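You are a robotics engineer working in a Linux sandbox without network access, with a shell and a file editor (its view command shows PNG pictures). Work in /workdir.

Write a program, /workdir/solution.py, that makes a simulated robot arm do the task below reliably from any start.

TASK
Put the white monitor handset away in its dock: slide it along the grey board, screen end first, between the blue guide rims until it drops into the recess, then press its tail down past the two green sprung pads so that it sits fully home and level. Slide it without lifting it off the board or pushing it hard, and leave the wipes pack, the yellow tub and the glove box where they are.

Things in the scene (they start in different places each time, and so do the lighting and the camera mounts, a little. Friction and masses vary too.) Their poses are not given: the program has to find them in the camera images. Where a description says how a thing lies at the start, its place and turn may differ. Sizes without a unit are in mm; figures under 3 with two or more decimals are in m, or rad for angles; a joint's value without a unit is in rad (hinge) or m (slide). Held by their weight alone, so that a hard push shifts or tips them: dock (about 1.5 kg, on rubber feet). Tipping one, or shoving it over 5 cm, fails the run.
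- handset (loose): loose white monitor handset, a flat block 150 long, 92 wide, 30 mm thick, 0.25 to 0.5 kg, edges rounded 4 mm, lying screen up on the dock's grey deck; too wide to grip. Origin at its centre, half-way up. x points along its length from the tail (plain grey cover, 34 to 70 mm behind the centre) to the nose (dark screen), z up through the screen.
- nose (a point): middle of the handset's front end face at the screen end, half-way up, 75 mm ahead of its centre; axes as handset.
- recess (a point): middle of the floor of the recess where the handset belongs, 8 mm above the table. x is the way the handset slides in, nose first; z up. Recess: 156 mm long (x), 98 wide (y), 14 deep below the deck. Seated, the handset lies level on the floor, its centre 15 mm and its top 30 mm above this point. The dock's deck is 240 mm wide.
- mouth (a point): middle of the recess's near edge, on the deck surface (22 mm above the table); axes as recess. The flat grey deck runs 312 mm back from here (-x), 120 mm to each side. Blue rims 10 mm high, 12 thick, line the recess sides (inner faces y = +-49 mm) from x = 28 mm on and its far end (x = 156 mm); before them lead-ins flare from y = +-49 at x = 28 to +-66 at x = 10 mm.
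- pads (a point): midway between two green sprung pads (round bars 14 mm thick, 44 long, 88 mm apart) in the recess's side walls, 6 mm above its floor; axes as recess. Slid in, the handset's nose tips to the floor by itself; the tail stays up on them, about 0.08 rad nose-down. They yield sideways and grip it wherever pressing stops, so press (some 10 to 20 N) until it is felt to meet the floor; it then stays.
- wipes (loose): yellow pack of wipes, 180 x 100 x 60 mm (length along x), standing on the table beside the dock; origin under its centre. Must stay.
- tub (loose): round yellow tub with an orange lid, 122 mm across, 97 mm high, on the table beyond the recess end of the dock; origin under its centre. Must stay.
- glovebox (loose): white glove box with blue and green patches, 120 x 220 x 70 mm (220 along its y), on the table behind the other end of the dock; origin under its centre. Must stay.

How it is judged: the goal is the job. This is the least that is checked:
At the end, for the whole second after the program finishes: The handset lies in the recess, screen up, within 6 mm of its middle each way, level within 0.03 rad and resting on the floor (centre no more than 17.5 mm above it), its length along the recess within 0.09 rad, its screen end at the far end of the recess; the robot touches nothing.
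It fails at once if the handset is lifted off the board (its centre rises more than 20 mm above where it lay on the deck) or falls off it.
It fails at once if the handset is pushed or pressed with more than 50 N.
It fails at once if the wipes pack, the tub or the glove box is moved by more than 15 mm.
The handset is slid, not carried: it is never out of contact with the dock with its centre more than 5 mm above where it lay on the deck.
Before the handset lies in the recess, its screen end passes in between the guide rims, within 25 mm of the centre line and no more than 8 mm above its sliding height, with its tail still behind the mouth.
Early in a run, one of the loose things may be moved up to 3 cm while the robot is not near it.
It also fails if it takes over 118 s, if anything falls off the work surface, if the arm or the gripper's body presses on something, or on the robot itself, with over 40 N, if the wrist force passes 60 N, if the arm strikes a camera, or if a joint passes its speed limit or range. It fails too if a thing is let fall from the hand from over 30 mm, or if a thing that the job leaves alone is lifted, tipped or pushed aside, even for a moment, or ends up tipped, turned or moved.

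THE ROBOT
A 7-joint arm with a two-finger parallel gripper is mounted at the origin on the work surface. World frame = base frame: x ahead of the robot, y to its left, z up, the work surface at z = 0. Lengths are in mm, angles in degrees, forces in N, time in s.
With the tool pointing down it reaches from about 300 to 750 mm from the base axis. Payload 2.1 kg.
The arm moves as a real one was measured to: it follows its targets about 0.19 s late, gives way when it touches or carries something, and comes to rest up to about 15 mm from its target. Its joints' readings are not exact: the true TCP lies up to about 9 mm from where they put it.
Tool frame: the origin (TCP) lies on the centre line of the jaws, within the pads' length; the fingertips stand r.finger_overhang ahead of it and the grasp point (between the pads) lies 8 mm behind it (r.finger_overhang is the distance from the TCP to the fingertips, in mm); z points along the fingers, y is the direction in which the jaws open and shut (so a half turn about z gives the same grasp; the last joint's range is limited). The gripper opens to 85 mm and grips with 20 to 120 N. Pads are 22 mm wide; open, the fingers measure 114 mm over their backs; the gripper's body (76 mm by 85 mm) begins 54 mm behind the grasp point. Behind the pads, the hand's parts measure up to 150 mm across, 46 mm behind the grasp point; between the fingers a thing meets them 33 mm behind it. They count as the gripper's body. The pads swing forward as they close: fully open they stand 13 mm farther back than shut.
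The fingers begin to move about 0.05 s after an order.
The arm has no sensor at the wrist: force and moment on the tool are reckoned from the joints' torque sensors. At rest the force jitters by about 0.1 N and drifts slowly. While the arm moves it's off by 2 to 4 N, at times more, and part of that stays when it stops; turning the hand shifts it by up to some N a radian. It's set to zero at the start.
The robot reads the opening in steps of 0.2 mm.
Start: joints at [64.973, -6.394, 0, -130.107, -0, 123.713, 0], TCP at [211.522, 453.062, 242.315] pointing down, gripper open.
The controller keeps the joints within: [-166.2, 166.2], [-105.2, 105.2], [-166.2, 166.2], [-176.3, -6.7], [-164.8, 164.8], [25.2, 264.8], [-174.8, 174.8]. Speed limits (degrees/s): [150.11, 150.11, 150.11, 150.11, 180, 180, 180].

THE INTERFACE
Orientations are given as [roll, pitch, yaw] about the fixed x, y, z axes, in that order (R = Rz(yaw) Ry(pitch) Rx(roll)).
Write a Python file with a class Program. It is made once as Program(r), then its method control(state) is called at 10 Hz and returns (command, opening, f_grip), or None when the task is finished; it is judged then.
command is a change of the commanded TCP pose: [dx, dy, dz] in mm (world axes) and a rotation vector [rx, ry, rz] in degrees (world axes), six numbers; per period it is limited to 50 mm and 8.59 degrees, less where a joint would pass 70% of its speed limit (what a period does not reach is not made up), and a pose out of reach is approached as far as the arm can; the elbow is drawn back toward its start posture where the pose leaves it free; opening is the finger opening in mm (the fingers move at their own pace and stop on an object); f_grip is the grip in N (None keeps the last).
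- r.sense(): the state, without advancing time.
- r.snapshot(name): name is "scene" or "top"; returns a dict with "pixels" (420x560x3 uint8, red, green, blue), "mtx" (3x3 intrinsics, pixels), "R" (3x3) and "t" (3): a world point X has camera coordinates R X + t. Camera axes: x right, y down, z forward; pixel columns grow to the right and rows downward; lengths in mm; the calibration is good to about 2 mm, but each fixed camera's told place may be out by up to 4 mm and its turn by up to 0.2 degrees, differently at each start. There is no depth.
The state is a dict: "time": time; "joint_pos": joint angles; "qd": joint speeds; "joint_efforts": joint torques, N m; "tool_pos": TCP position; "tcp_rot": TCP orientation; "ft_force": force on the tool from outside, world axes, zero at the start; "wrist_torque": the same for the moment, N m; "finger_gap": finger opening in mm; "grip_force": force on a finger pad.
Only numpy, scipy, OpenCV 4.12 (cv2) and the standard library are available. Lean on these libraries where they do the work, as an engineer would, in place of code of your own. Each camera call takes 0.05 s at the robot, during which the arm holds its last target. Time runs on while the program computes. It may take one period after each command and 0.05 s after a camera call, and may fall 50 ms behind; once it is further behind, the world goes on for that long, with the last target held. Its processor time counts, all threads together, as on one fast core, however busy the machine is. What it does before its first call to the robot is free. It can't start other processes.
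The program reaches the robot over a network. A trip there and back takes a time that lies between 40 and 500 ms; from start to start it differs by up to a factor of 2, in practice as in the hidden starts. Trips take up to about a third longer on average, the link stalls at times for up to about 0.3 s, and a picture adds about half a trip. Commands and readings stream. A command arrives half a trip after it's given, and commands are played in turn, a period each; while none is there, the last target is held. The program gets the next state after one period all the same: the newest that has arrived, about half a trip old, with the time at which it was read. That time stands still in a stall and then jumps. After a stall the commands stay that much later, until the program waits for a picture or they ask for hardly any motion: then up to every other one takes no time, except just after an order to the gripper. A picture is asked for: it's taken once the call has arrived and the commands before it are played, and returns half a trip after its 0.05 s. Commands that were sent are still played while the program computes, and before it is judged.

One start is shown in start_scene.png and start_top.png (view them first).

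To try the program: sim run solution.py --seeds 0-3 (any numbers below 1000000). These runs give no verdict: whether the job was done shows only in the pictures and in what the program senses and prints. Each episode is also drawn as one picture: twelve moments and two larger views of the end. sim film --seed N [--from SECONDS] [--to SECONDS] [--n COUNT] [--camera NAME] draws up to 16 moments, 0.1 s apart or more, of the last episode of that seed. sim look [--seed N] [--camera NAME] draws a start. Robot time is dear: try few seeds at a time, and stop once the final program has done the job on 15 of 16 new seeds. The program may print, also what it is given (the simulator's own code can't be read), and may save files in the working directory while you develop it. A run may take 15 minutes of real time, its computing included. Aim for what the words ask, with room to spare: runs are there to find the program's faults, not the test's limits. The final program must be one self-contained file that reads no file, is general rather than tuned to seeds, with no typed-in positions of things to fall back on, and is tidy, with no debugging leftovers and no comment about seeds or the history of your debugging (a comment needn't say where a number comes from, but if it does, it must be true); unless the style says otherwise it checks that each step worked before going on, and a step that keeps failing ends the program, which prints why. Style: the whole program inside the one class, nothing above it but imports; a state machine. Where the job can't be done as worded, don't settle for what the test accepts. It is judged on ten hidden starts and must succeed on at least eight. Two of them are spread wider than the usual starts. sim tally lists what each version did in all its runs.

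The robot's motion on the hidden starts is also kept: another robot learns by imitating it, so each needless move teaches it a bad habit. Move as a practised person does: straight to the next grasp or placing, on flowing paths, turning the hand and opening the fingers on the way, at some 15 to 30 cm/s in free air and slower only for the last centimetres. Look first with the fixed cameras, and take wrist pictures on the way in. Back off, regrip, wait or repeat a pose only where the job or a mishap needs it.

View /workdir/start_scene.png

View /workdir/start_top.png

```bash
cd /workdir; ls -la; sim --help; nproc; python3 -c "import cv2,scipy,numpy;print(cv2.__version__,scipy.__version__,numpy.__version__)"
```

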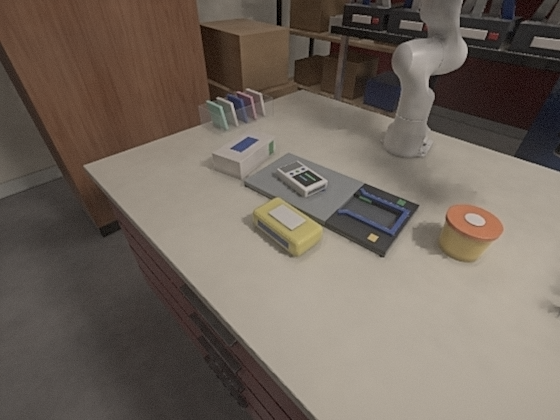

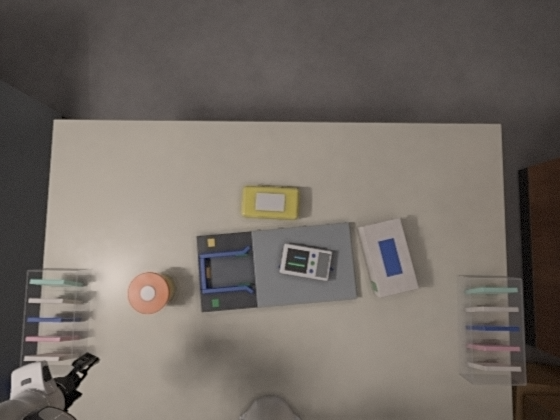

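```text
total 596
drwxr-xr-x  3 agent agent   4096 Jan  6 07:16 .
drwxr-xr-x 23 root  root    4096 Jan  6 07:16 ..
drwxr-xr-x  2 agent agent   4096 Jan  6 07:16 pics
-rw-r--r--  1 agent agent 316915 Jan  1  1970 start_scene.png
-rw-r--r--  1 agent agent 274879 Jan  1  1970 start_top.png
usage: sim [-h] {run,look,film,tally} ...

positional arguments:
  {run,look,film,tally}

options:
  -h, --help            show this help message and exit
4
4.12.0 1.16.1 2.3.5
```

```bash
cd /workdir; for c in run look film tally; do sim $c --help; done; python3 -c "
import cv2
a=cv2.imread('start_top.png');b=cv2.imread('start_scene.png')
cv2.imwrite('z1.png',cv2.resize(a[200:330,180:380],None,fx=6,fy=6,interpolation=cv2.INTER_CUBIC))
cv2.imwrite('z2.png',cv2.resize(b[135:265,230:430],None,fx=6,fy=6,interpolation=cv2.INTER_CUBIC))"
```

View /workdir/z1.png

View /workdir/z2.png

```text
usage: sim run [-h] [--seeds SEEDS] [--film] program

positional arguments:
  program

options:
  -h, --help     show this help message and exit
  --seeds SEEDS
  --film
usage: sim look [-h] [--seed SEED] [--camera CAMERA]

options:
  -h, --help       show this help message and exit
  --seed SEED
  --camera CAMERA
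usage: sim film [-h] [--seed SEED] [--from START] [--to STOP] [--n N]
                [--camera CAMERA]

options:
  -h, --help       show this help message and exit
  --seed SEED
  --from START
  --to STOP
  --n N
  --camera CAMERA
usage: sim tally [-h] [program]

positional arguments:
  program

options:
  -h, --help  show this help message and exit
```

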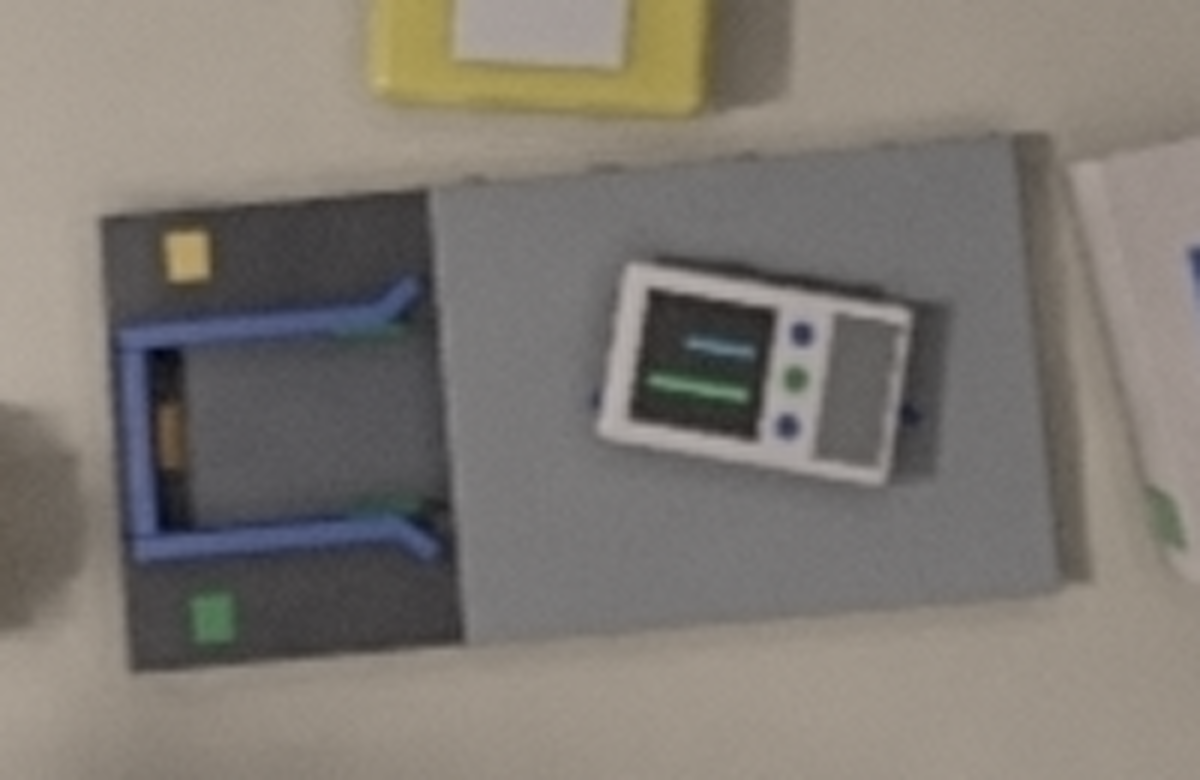

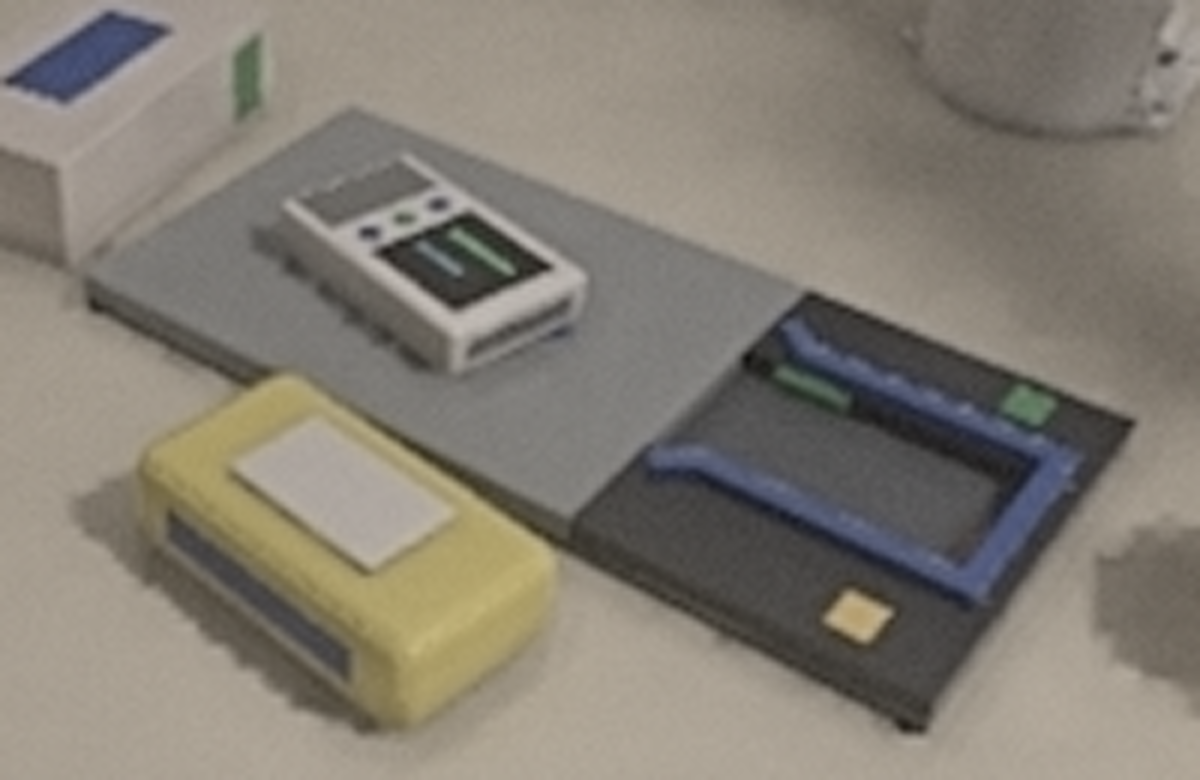

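```bash
cd /workdir; for s in $(seq 0 23); do sim look --seed $s --camera top; done 2>&1 | tail -5; ls pics | head -50
```

```text
picture: /workdir/pics/look_20.png
picture: /workdir/pics/look_21.png
picture: /workdir/pics/look_22.png
picture: /workdir/pics/look_23.png
picture: /workdir/pics/look_24.png
look_1.png
look_10.png
look_11.png
look_12.png
look_13.png
look_14.png
look_15.png
look_16.png
look_17.png
look_18.png
look_19.png
look_2.png
look_20.png
look_21.png
look_22.png
look_23.png
look_24.png
look_3.png
look_4.png
look_5.png
look_6.png
look_7.png
look_8.png
look_9.png
```

```bash
cd /workdir; python3 -c "
import cv2,numpy as np
im=[cv2.imread(f'pics/look_{i}.png') for i in range(1,25)]
print(im[0].shape)
im=[a[140:400,100:470] for a in im]
cv2.imwrite('z1.png',np.vstack([np.hstack(im[i*4:i*4+4]) for i in range(6)]))"
```

View /workdir/z1.png

```text
(420, 560, 3)
```

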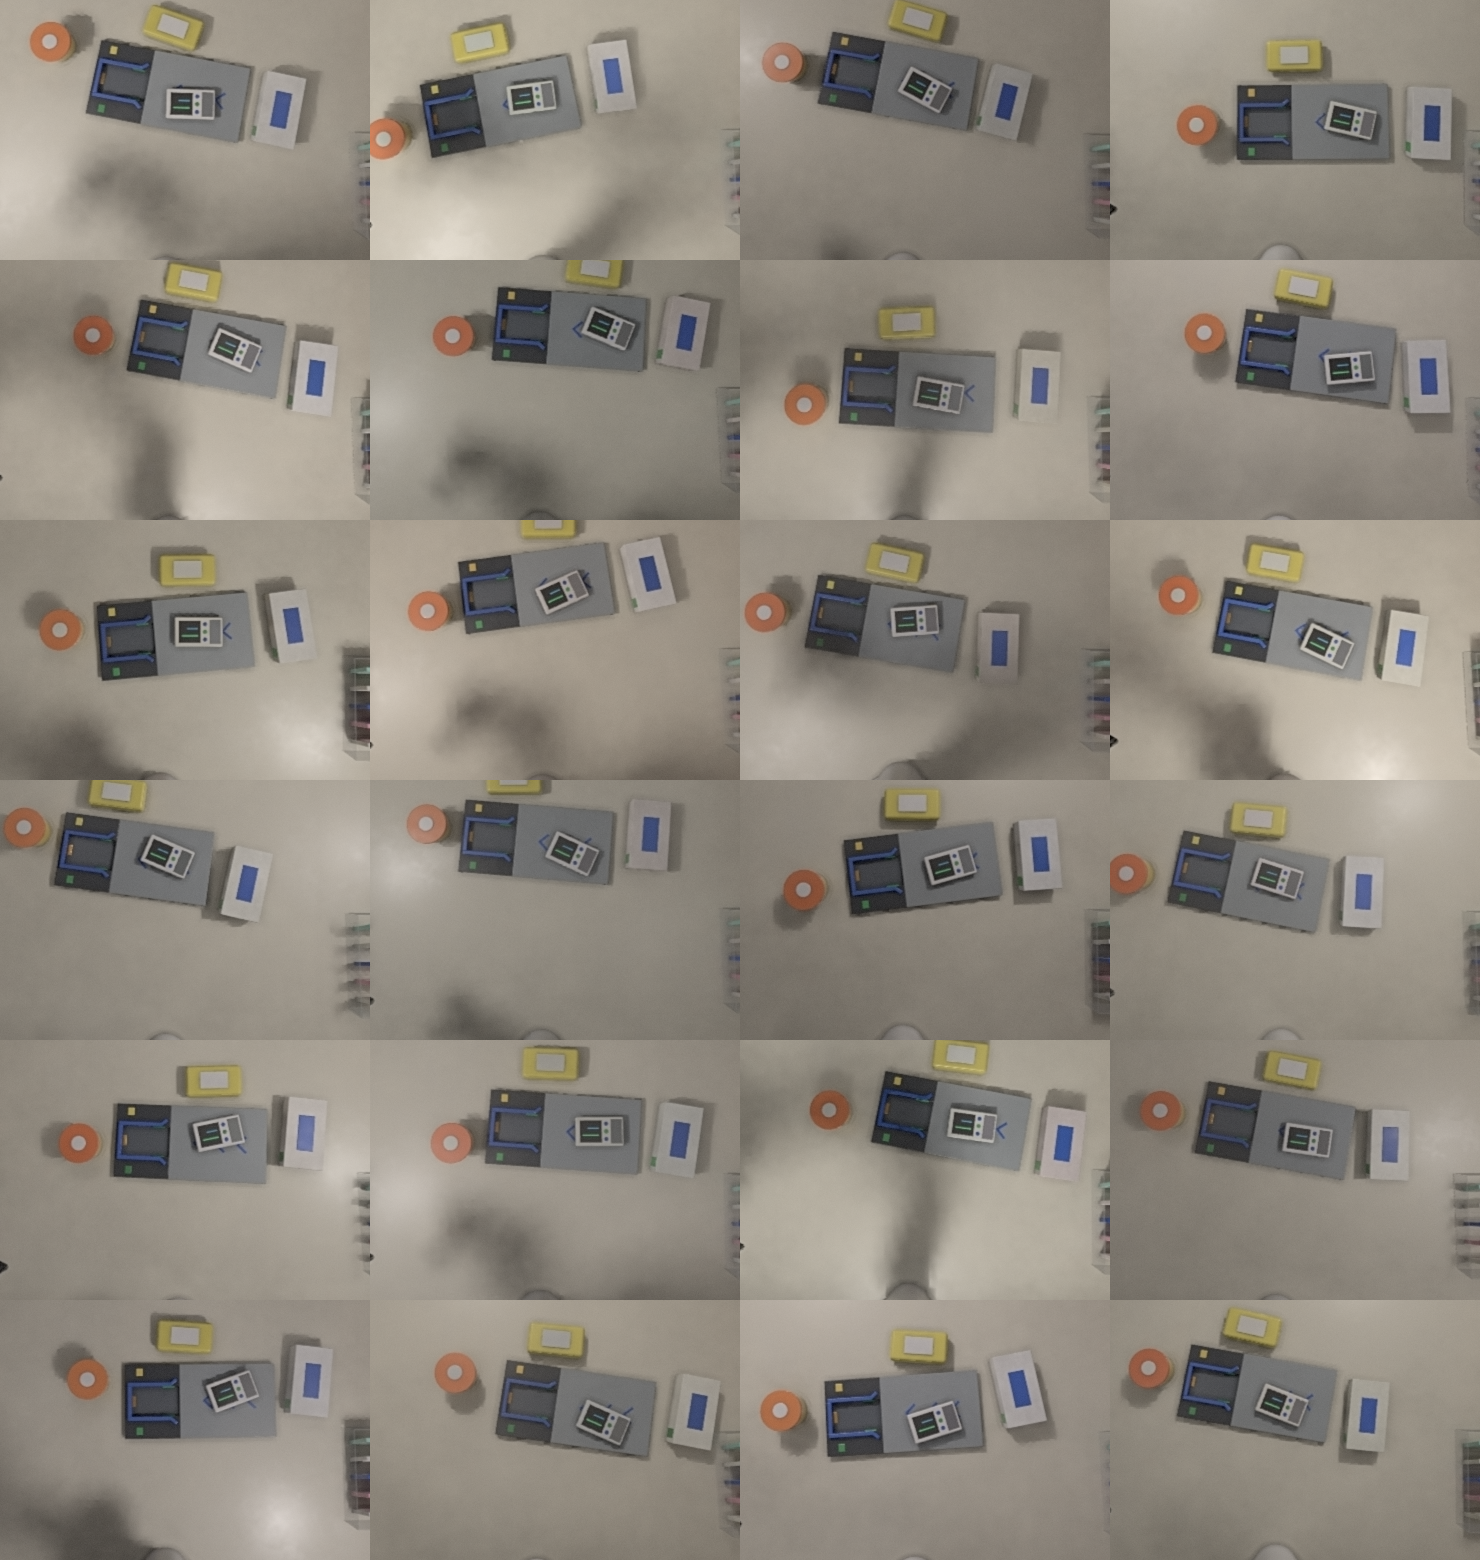

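```bash
cd /workdir; mkdir -p dev; cat > dev/grab.py <<'E'
import pickle, time
class Program:
    def __init__(s,r):
        s.r=r; print(r.sense(), r.finger_overhang, [a for a in dir(r) if a[0]!='_'])
        d={}
        for n in('top','scene'):
            d[n]=r.snapshot(n); print(r.sense()['time'],{k:v for k,v in d[n].items() if k!='pixels'})
        pickle.dump(d,open('/workdir/dev/g_%d.pkl'%(int(d['top']['pixels'].sum())%100000),'wb'))
    def control(s,st): return None
E
sim run dev/grab.py --seeds 0-1; ls dev; mkdir -p dev/looks; for s in $(seq 0 59); do for c in top scene; do f=$(sim look --seed $s --camera $c | awk '/picture/{print $2}'); mv $f dev/looks/${c}_$s.png; done; done; rm pics/look_*
```

```text
seed 0: ran (1.84 s)
  peaks (forces smoothed over 0.04 s; joint_speed as a share of its limit): {'wrist_N': 0.03, 'joint_speed': 0.0}
  printed:
    {'time': 0.0, 'joint_pos': array([ 6.49731657e+01, -6.27242711e+00,  4.76591857e-04, -1.30126090e+02,
           -5.71958068e-07,  1.23722002e+02,  4.80940921e-04]), 'qd': array([-0.20295278, -0.07635622, -0.16369227, -0.00929711,  0.09403505,
            0.30494895,  0.03375968]), 'joint_efforts': array([ -0.0537559 , -26.98216071,  -0.11088363,  23.14588263,
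             0.66190369,   2.46339929,   0.07973737]), 'tool_pos': array([211.39852407, 452.80138288, 241.11733812]), 'tcp_rot': array([1.79999946e+02, 1.31661057e-01, 6.49731587e+01]), 'ft_force': array([0., 0., 0.]), 'wrist_torque': array([-0.00224233, -0.00145042, -0.00337282]), 'grip_force': 0.0, 'finger_gap': 85.491} 11.0 ['PlanningError', 'finger_overhang', 'sense', 'snapshot']
    0.2 {'mtx': array([[365.3140089 ,   0.        , 278.12299746],
           [  0.        , 365.3140089 , 209.33240083],
           [  0.        ,   0.        ,   1.        ]]), 'R': array([[-0.00592189, -0.99998011,  0.00216978],
           [-0.99482049,  0.00567112, -0.1014891 ],
           [ 0.10147478, -0.00275955, -0.99483428]]), 't': array([ -34.97281376,  654.00400568, 1128.48454523])}
    0.475 {'mtx': array([[298.260401  ,   0.        , 278.07515538],
           [  0.        , 298.260401  , 209.09052849],
           [  0.        ,   0.        ,   1.        ]]), 'R': array([[-0.69295103,  0.7209534 ,  0.00671367],
           [ 0.47808393,  0.46644513, -0.74422086],
           [-0.53968012, -0.51249891, -0.66789987]]), 't': array([ 459.79434234, -260.89930545, 1202.47378642])}
seed 1: ran (2.18 s)
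  peaks (forces smoothed over 0.04 s; joint_speed as a share of its limit): {'wrist_N': 0.03, 'joint_speed': 0.0}
  printed:
    {'time': 0.0, 'joint_pos': array([ 6.49734699e+01, -6.27214827e+00,  5.22818071e-05, -1.30126393e+02,
            8.53762225e-05,  1.23722807e+02, -1.20440481e-04]), 'qd': array([-0.17340521, -0.00131597,  0.22181319,  0.16550487,  0.11939889,
            0.15157398,  0.09164876]), 'joint_efforts': array([ -0.04662567, -26.92910504,  -0.08537783,  23.20903948,
             0.70916501,   2.48377638,   0.07890666]), 'tool_pos': array([211.39963205, 452.80213033, 241.11374313]), 'tcp_rot': array([-1.79999935e+02,  1.31437974e-01,  6.49735949e+01]), 'ft_force': array([0., 0., 0.]), 'wrist_torque': array([ 0.00332833, -0.00761508,  0.002253  ]), 'grip_force': 0.0, 'finger_gap': 85.491} 11.0 ['PlanningError', 'finger_overhang', 'sense', 'snapshot']
    0.3 {'mtx': array([[365.3140089 ,   0.        , 278.12299746],
           [  0.        , 365.3140089 , 209.33240083],
           [  0.        ,   0.        ,   1.        ]]), 'R': array([[-2.01497090e-02, -9.99795599e-01, -1.65841821e-03],
           [-9.93646182e-01,  2.02094317e-02, -1.10719667e-01],
           [ 1.10730552e-01, -5.83088149e-04, -9.93850293e-01]]), 't': array([ -13.23924457,  652.24004518, 1146.61013705])}
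    0.75 {'mtx': array([[298.260401  ,   0.        , 278.07515538],
           [  0.        , 298.260401  , 209.09052849],
           [  0.        ,   0.        ,   1.        ]]), 'R': array([[-0.66246975,  0.74906498,  0.00595705],
           [ 0.48939731,  0.43881403, -0.75361298],
           [-0.56711913, -0.49633043, -0.6572914 ]]), 't': array([ 433.50402714, -275.10187546, 1185.65686989])}
2 run
g_31503.pkl
g_43448.pkl
grab.py
```

```bash
cd /workdir; cat > dev/rect.py <<'E'
import pickle,cv2,numpy as np,glob
def rect(s,z,x0,y0,w,h,res,yaw=np.pi/2):
    c,n=np.cos(yaw),np.sin(yaw)
    A=np.array([[c*res,-n*res,x0],[n*res,c*res,y0],[0,0,z],[0,0,1]])@np.array([[1,0,-w/2],[0,1,-h/2],[0,0,1]])
    H=s['mtx']@np.c_[s['R'],s['t']]@A
    return cv2.warpPerspective(s['pixels'][...,::-1].copy(),H,(w,h),flags=cv2.INTER_CUBIC|cv2.WARP_INVERSE_MAP)
if __name__=='__main__':
  rows=[]
  for f in sorted(glob.glob('dev/g_*')):
    d=pickle.load(open(f,'rb'))
    for n in d: print(-d[n]['R'].T@d[n]['t'])
    rows.append(np.hstack([rect(d[n],22,550,0,800,500,0.8) for n in d]))
  cv2.imwrite('z1.png',np.vstack(rows))
E
python3 dev/rect.py
```

View /workdir/z1.png

```text
[ 535.89675968  -35.56694394 1189.10527769]
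[1092.29792583  406.47142351  605.8784655 ]
[ 520.86429014  -25.74936432 1211.75266536]
[1094.2261164   384.47346424  569.41931651]
```

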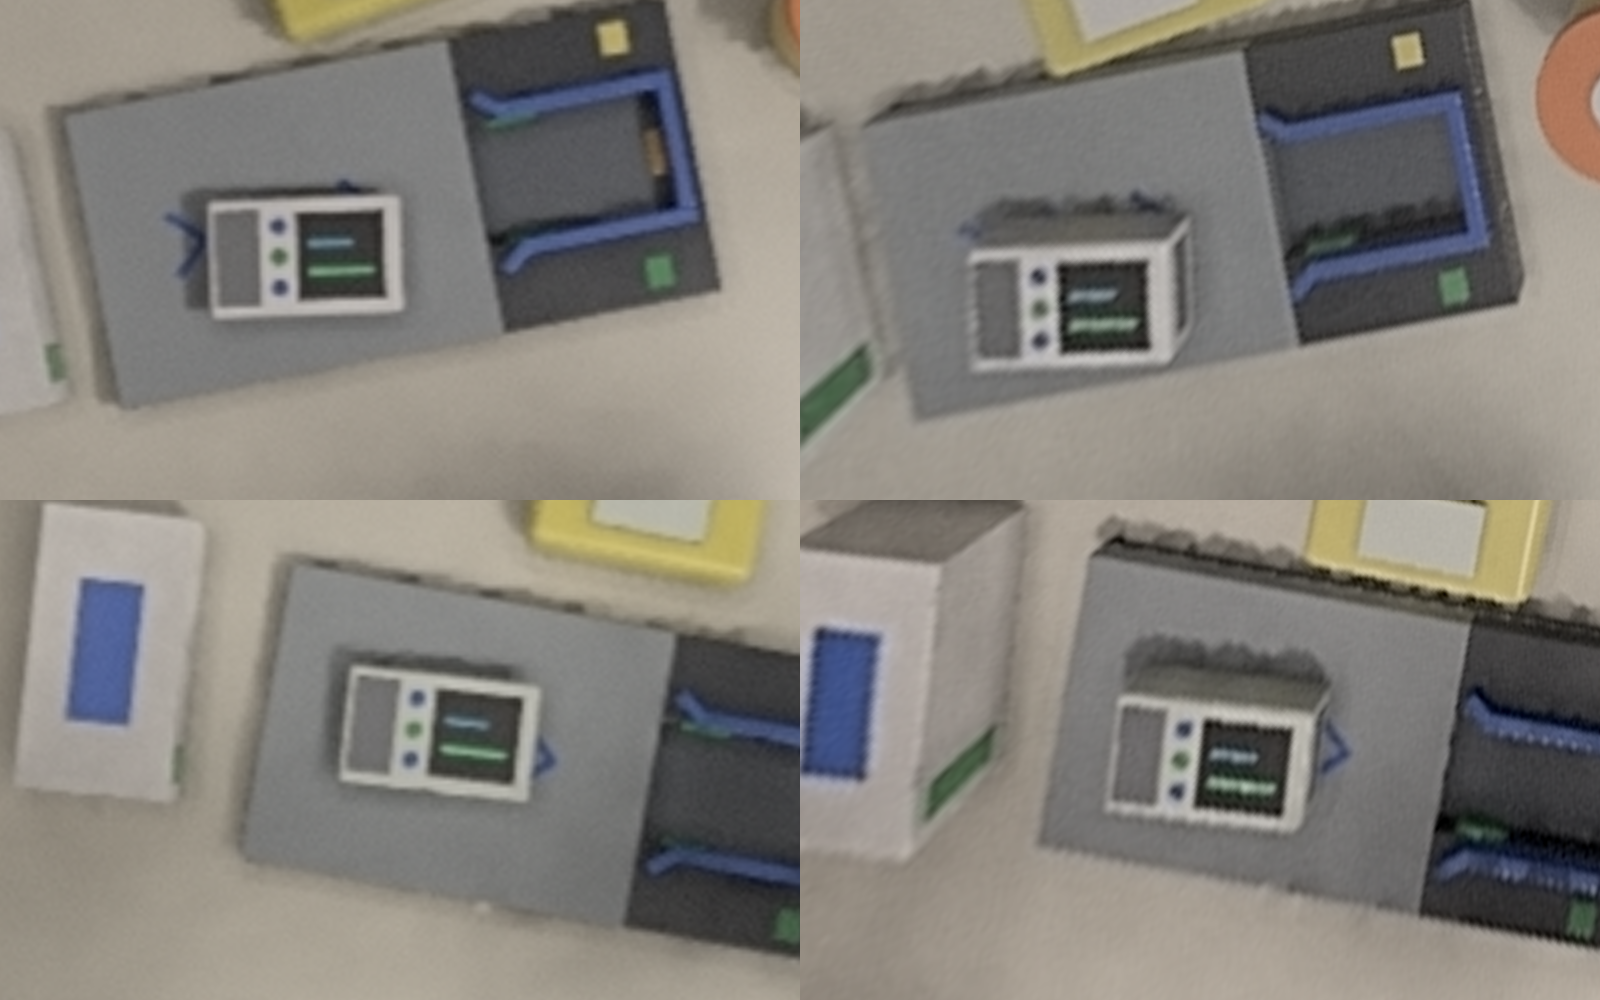

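```bash
cd /workdir; cat > dev/vis.py <<'E'
import pickle,cv2,numpy as np,glob
def rect(s,z,pose,box,res):
    c,n=np.cos(pose[2]),np.sin(pose[2])
    A=np.array([[c,-n,pose[0]],[n,c,pose[1]],[0,0,z],[0,0,1]])@np.array([[res,0,box[0]],[0,res,box[2]],[0,0,1]])
    H=s['mtx']@np.c_[s['R'],s['t']]@A
    return cv2.warpPerspective(s['pixels'],H,(int((box[1]-box[0])/res)+1,int((box[3]-box[2])/res)+1),flags=cv2.INTER_CUBIC|cv2.WARP_INVERSE_MAP)
def paint(parts,box,res,bg):
    x=np.arange(box[0],box[1]+1e-6,res);y=np.arange(box[2],box[3]+1e-6,res)[:,None]
    im=np.full((len(y),len(x)),bg,np.float32)
    for x0,x1,y0,y1,v in parts:
        a=np.clip(np.minimum(x-x0,x1-x)/res+.5,0,1)*np.clip(np.minimum(y-y0,y1-y)/res+.5,0,1)
        im+=a*(v-im)
    return im
DOCK=[(-312,0,-120,120,125),(0,176,-120,120,55),(0,156,-49,49,70),(28,168,49,61,85),(28,168,-61,-49,85),(156,168,-61,61,85)]
HAND=[(-75,75,-46,46,185),(-6,62,-36,36,50),(-70,-34,-38,38,115)]
def g(a): return cv2.cvtColor(a,cv2.COLOR_RGB2GRAY).astype(np.float32)
def comp(p,q):
    c,n=np.cos(p[2]),np.sin(p[2]);return np.array([p[0]+c*q[0]-n*q[1],p[1]+n*q[0]+c*q[1],p[2]+q[2]])
def search(s,z,T,tb,pose,box,res,yaws):
    best=(-1,)
    for a in yaws:
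        p=comp(pose,(0,0,a)); m=cv2.matchTemplate(g(rect(s,z,p,box,res)),T,cv2.TM_CCOEFF_NORMED)
        _,v,_,l=cv2.minMaxLoc(m)
        if v>best[0]: best=(v,comp(p,(box[0]+l[0]*res-tb[0],box[2]+l[1]*res-tb[2],0)))
    return best
def refine(s,z,T,tb,pose,res=1):
    for i in range(2):
        m=12;I=g(rect(s,z,pose,(tb[0]-m,tb[1]+m,tb[2]-m,tb[3]+m),res))
        W=np.array([[1,0,m],[0,1,m]],np.float32)
        cc,W=cv2.findTransformECC(T,I,W,cv2.MOTION_EUCLIDEAN,(3,50,1e-5),None,5)
        o=W@[-tb[0],-tb[2],1]+[tb[0]-m,tb[2]-m]
        pose=comp(pose,(o[0],o[1],np.arctan2(W[1,0],W[0,0])))
    return cc,pose
if __name__=='__main__':
  ref=pickle.load(open('dev/g_31503.pkl','rb'))['top']
  db=(-330,194,-138,138);hb=(-81,81,-51,51)
  D=[];Hh=[];out=[]
  for k in range(60):
    s=dict(ref,pixels=cv2.imread(f'dev/looks/top_{k}.png')[...,::-1].copy())
    v,p=search(s,22,paint(DOCK,db,4,160),db,(550,0,np.pi/2),(-500,500,-350,350),4,np.radians(np.arange(-30,31,3)))
    c,p=refine(s,22,paint(DOCK,db,1,160),db,p)
    v2,h=search(s,52,paint(HAND,hb,3,120),hb,comp(p,(-160,0,0)),(-200,200,-200,200),3,np.radians(np.arange(-50,51,5)))
    c2,h=refine(s,52,paint(HAND,hb,1,120),hb,h)
    q=comp((0,0,-p[2]),(h[0]-p[0],h[1]-p[1],h[2])); out.append(np.r_[p[:2],np.degrees(p[2]),q[:2],np.degrees(q[2])])
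    print(k,np.round([v,c,v2,c2],2),out[-1].round(1))
    D.append(rect(s,22,p,(-30,200,-130,130),.25));Hh.append(rect(s,52,h,(-90,90,-130,130),.25))
  print(np.min(out,0),np.max(out,0))
  im=np.hstack([np.mean(D,0),np.mean(Hh,0)]);np.save('dev/mean.npy',im);cv2.imwrite('z1.png',im[...,::-1])
E
python3 dev/vis.py
```

View /workdir/z1.png

```text
0 [0.73 0.75 0.81 0.85] [ 605.2   60.1   79.7 -143.7   35.7    8.1]
1 [0.83 0.84 0.79 0.81] [ 529.4  180.3  101.5 -169.    -1.8   -4.3]
2 [0.72 0.74 0.79 0.82] [ 632.4   89.4   79.2 -153.6   14.5  -17.7]
3 [0.75 0.76 0.77 0.81] [ 484.8  -49.5   88.9 -180.8  -13.3  -12.1]
4 [0.81 0.82 0.76 0.79] [ 612.3  -64.4   80.6 -152.     0.9  -14.7]
5 [0.76 0.78 0.81 0.83] [ 664.   -41.1   85.4 -185.7   -5.6  -18.8]
6 [0.79 0.79 0.81 0.85] [ 472.2   30.4   87.2 -130.6   16.5   -8. ]
7 [0.7  0.7  0.83 0.87] [ 574.8  -58.4   79.8 -173.4   11.4   15.2]
8 [0.79 0.8  0.77 0.82] [ 506.7   41.4   96.  -142.5    1.9   -6.7]
9 [0.77 0.78 0.77 0.81] [ 654.2   66.3   97.4 -144.6   28.1   16.9]
10 [0.77 0.78 0.74 0.79] [ 561.9  131.1   80.9 -156.8  -17.9   12.5]
11 [0.8  0.82 0.76 0.79] [ 544.2   13.2   80.4 -178.7   38.8  -16.1]
12 [0.73 0.75 0.8  0.82] [ 635.4  170.3   81.3 -173.7  -23.2  -14.8]
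13 [0.74 0.76 0.81 0.83] [ 688.4   65.7   84.9 -182.1   32.7  -20.3]
14 [0.77 0.78 0.8  0.82] [ 584.2   15.2   95.2 -154.3   -6.7   10.3]
15 [0.8  0.81 0.77 0.79] [ 565.7  155.    77.4 -155.   -32.9   -5.1]
16 [0.8  0.81 0.79 0.82] [ 552.5   -7.    87.4 -155.2  -32.7   14. ]
17 [0.76 0.78 0.82 0.85] [ 593.1  -20.4   86.1 -177.    -2.     3.6]
18 [0.81 0.82 0.8  0.84] [ 637.1  -80.    80.6 -130.2   14.6    0.9]
19 [0.8  0.82 0.78 0.82] [ 602.4   70.4   79.5 -173.2   13.8    1.7]
20 [0.79 0.81 0.75 0.79] [ 559.7  -36.9   91.3 -171.4  -20.3   18.4]
21 [0.74 0.75 0.79 0.82] [ 538.7  -60.5   80.3 -154.2   25.1  -14.3]
22 [0.7  0.72 0.84 0.86] [ 504.8   79.7   91.  -165.8   17.9   16.4]
23 [0.78 0.79 0.77 0.79] [ 587.9  125.6   78.5 -149.9   15.5  -10. ]
24 [0.79 0.8  0.82 0.84] [ 580.4  -22.6   88.1 -154.6    2.8  -16.4]
25 [0.79 0.8  0.75 0.78] [ 578.3    8.    86.7 -187.1  -34.1   13.2]
26 [0.79 0.81 0.77 0.8 ] [ 608.6  105.7   94.2 -139.    10.3  -14.1]
27 [0.74 0.76 0.78 0.8 ] [ 460.2  -27.7   82.  -133.     4.8   -9.3]
28 [0.75 0.77 0.78 0.8 ] [ 489.    76.2   76.3 -184.1  -27.4   20.3]
29 [0.76 0.77 0.82 0.86] [ 513.6  -40.6   84.4 -182.1  -40.4   -3.5]
30 [0.77 0.78 0.83 0.85] [ 449.4  -12.3   93.2 -149.5   23.9  -15.5]
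31 [0.82 0.83 0.77 0.79] [ 596.5   38.1   88.8 -150.9  -23.1  -14.3]
32 [0.78 0.79 0.84 0.86] [ 655.4  -37.3   87.  -149.7   34.5    6.8]
33 [0.76 0.77 0.85 0.87] [ 6.740e+02 -2.050e+01  8.390e+01 -1.585e+02 -4.000e-01  3.000e-01]
34 [0.72 0.74 0.74 0.78] [ 550.3   94.    90.3 -162.1    7.5   17.9]
35 [0.76 0.78 0.85 0.87] [ 502.9  -13.   102.9 -190.8  -22.3   14.1]
36 [0.76 0.78 0.78 0.83] [ 473.6   24.5   85.1 -151.3  -10.8   17. ]
37 [0.69 0.71 0.81 0.85] [ 516.2  144.5   95.4 -172.7   -3.1  -17.8]
38 [0.76 0.77 0.78 0.82] [ 585.8  -70.4   89.5 -136.3  -44.9    2.1]
39 [0.81 0.83 0.75 0.78] [ 488.3   24.4   85.2 -155.7   13.3  -10.3]
40 [0.77 0.78 0.77 0.81] [ 563.9   38.    80.5 -145.2   32.6   -7.1]
41 [0.73 0.74 0.83 0.86] [ 639.4  -19.7   95.2 -142.5  -24.     6.1]
42 [0.74 0.75 0.79 0.82] [ 494.6   43.4   90.3 -190.4   16.6   14.2]
43 [0.72 0.74 0.85 0.87] [ 580.4  107.4   97.8 -157.6  -11.4  -11. ]
44 [0.76 0.77 0.8  0.82] [ 453.5  117.4  101.  -177.9   15.2   -5.2]
45 [0.79 0.81 0.83 0.87] [ 598.7  -85.1   97.3 -161.7   23.7    3.2]
46 [0.72 0.72 0.8  0.83] [ 587.1   -4.2   93.3 -132.4  -24.2   11.1]
47 [0.74 0.74 0.84 0.86] [ 587.4  -45.1   80.9 -133.1  -19.3   15.8]
48 [0.72 0.74 0.82 0.86] [ 580.4   21.9   91.7 -152.4   19.8    2.3]
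49 [0.71 0.73 0.77 0.82] [ 541.   113.    91.8 -146.   -46.7   21.9]
50 [0.77 0.77 0.82 0.85] [ 6.107e+02 -3.260e+01  1.021e+02 -1.834e+02  2.060e+01  5.000e-01]
51 [0.77 0.79 0.77 0.8 ] [ 569.3  -16.3   83.2 -141.1  -13.1    8. ]
52 [0.77 0.78 0.8  0.81] [ 529.8  116.4   79.  -160.5   32.2  -19.5]
53 [0.75 0.77 0.81 0.85] [ 596.1   72.1  100.9 -189.2   12.1    7.7]
54 [0.71 0.72 0.79 0.82] [ 454.2  -79.6   92.9 -181.3    5.5  -16. ]
55 [0.79 0.8  0.75 0.79] [ 488.2  -48.9   83.6 -157.4   23.7   17.3]
56 [0.77 0.77 0.79 0.82] [ 545.1  -67.8   96.6 -153.   -13.8   -6.1]
57 [0.77 0.78 0.81 0.85] [ 672.3   33.    87.3 -165.8  -18.3    7.9]
58 [0.78 0.8  0.8  0.84] [ 568.1  -55.    83.  -138.   -19.   -15.7]
59 [0.63 0.64 0.82 0.86] [ 639.6  149.7   82.4 -183.5  -45.9   22.6]
[ 449.40765429  -85.09003542   76.32721591 -190.75814704  -46.6835599
  -20.30779875] [ 688.36559328  180.27438239  102.94132032 -130.23730671   38.75093411
   22.56320423]
[ WARN:0@105.318] global loadsave.cpp:1063 imwrite_ Unsupported depth image for selected encoder is fallbacked to CV_8U.
```

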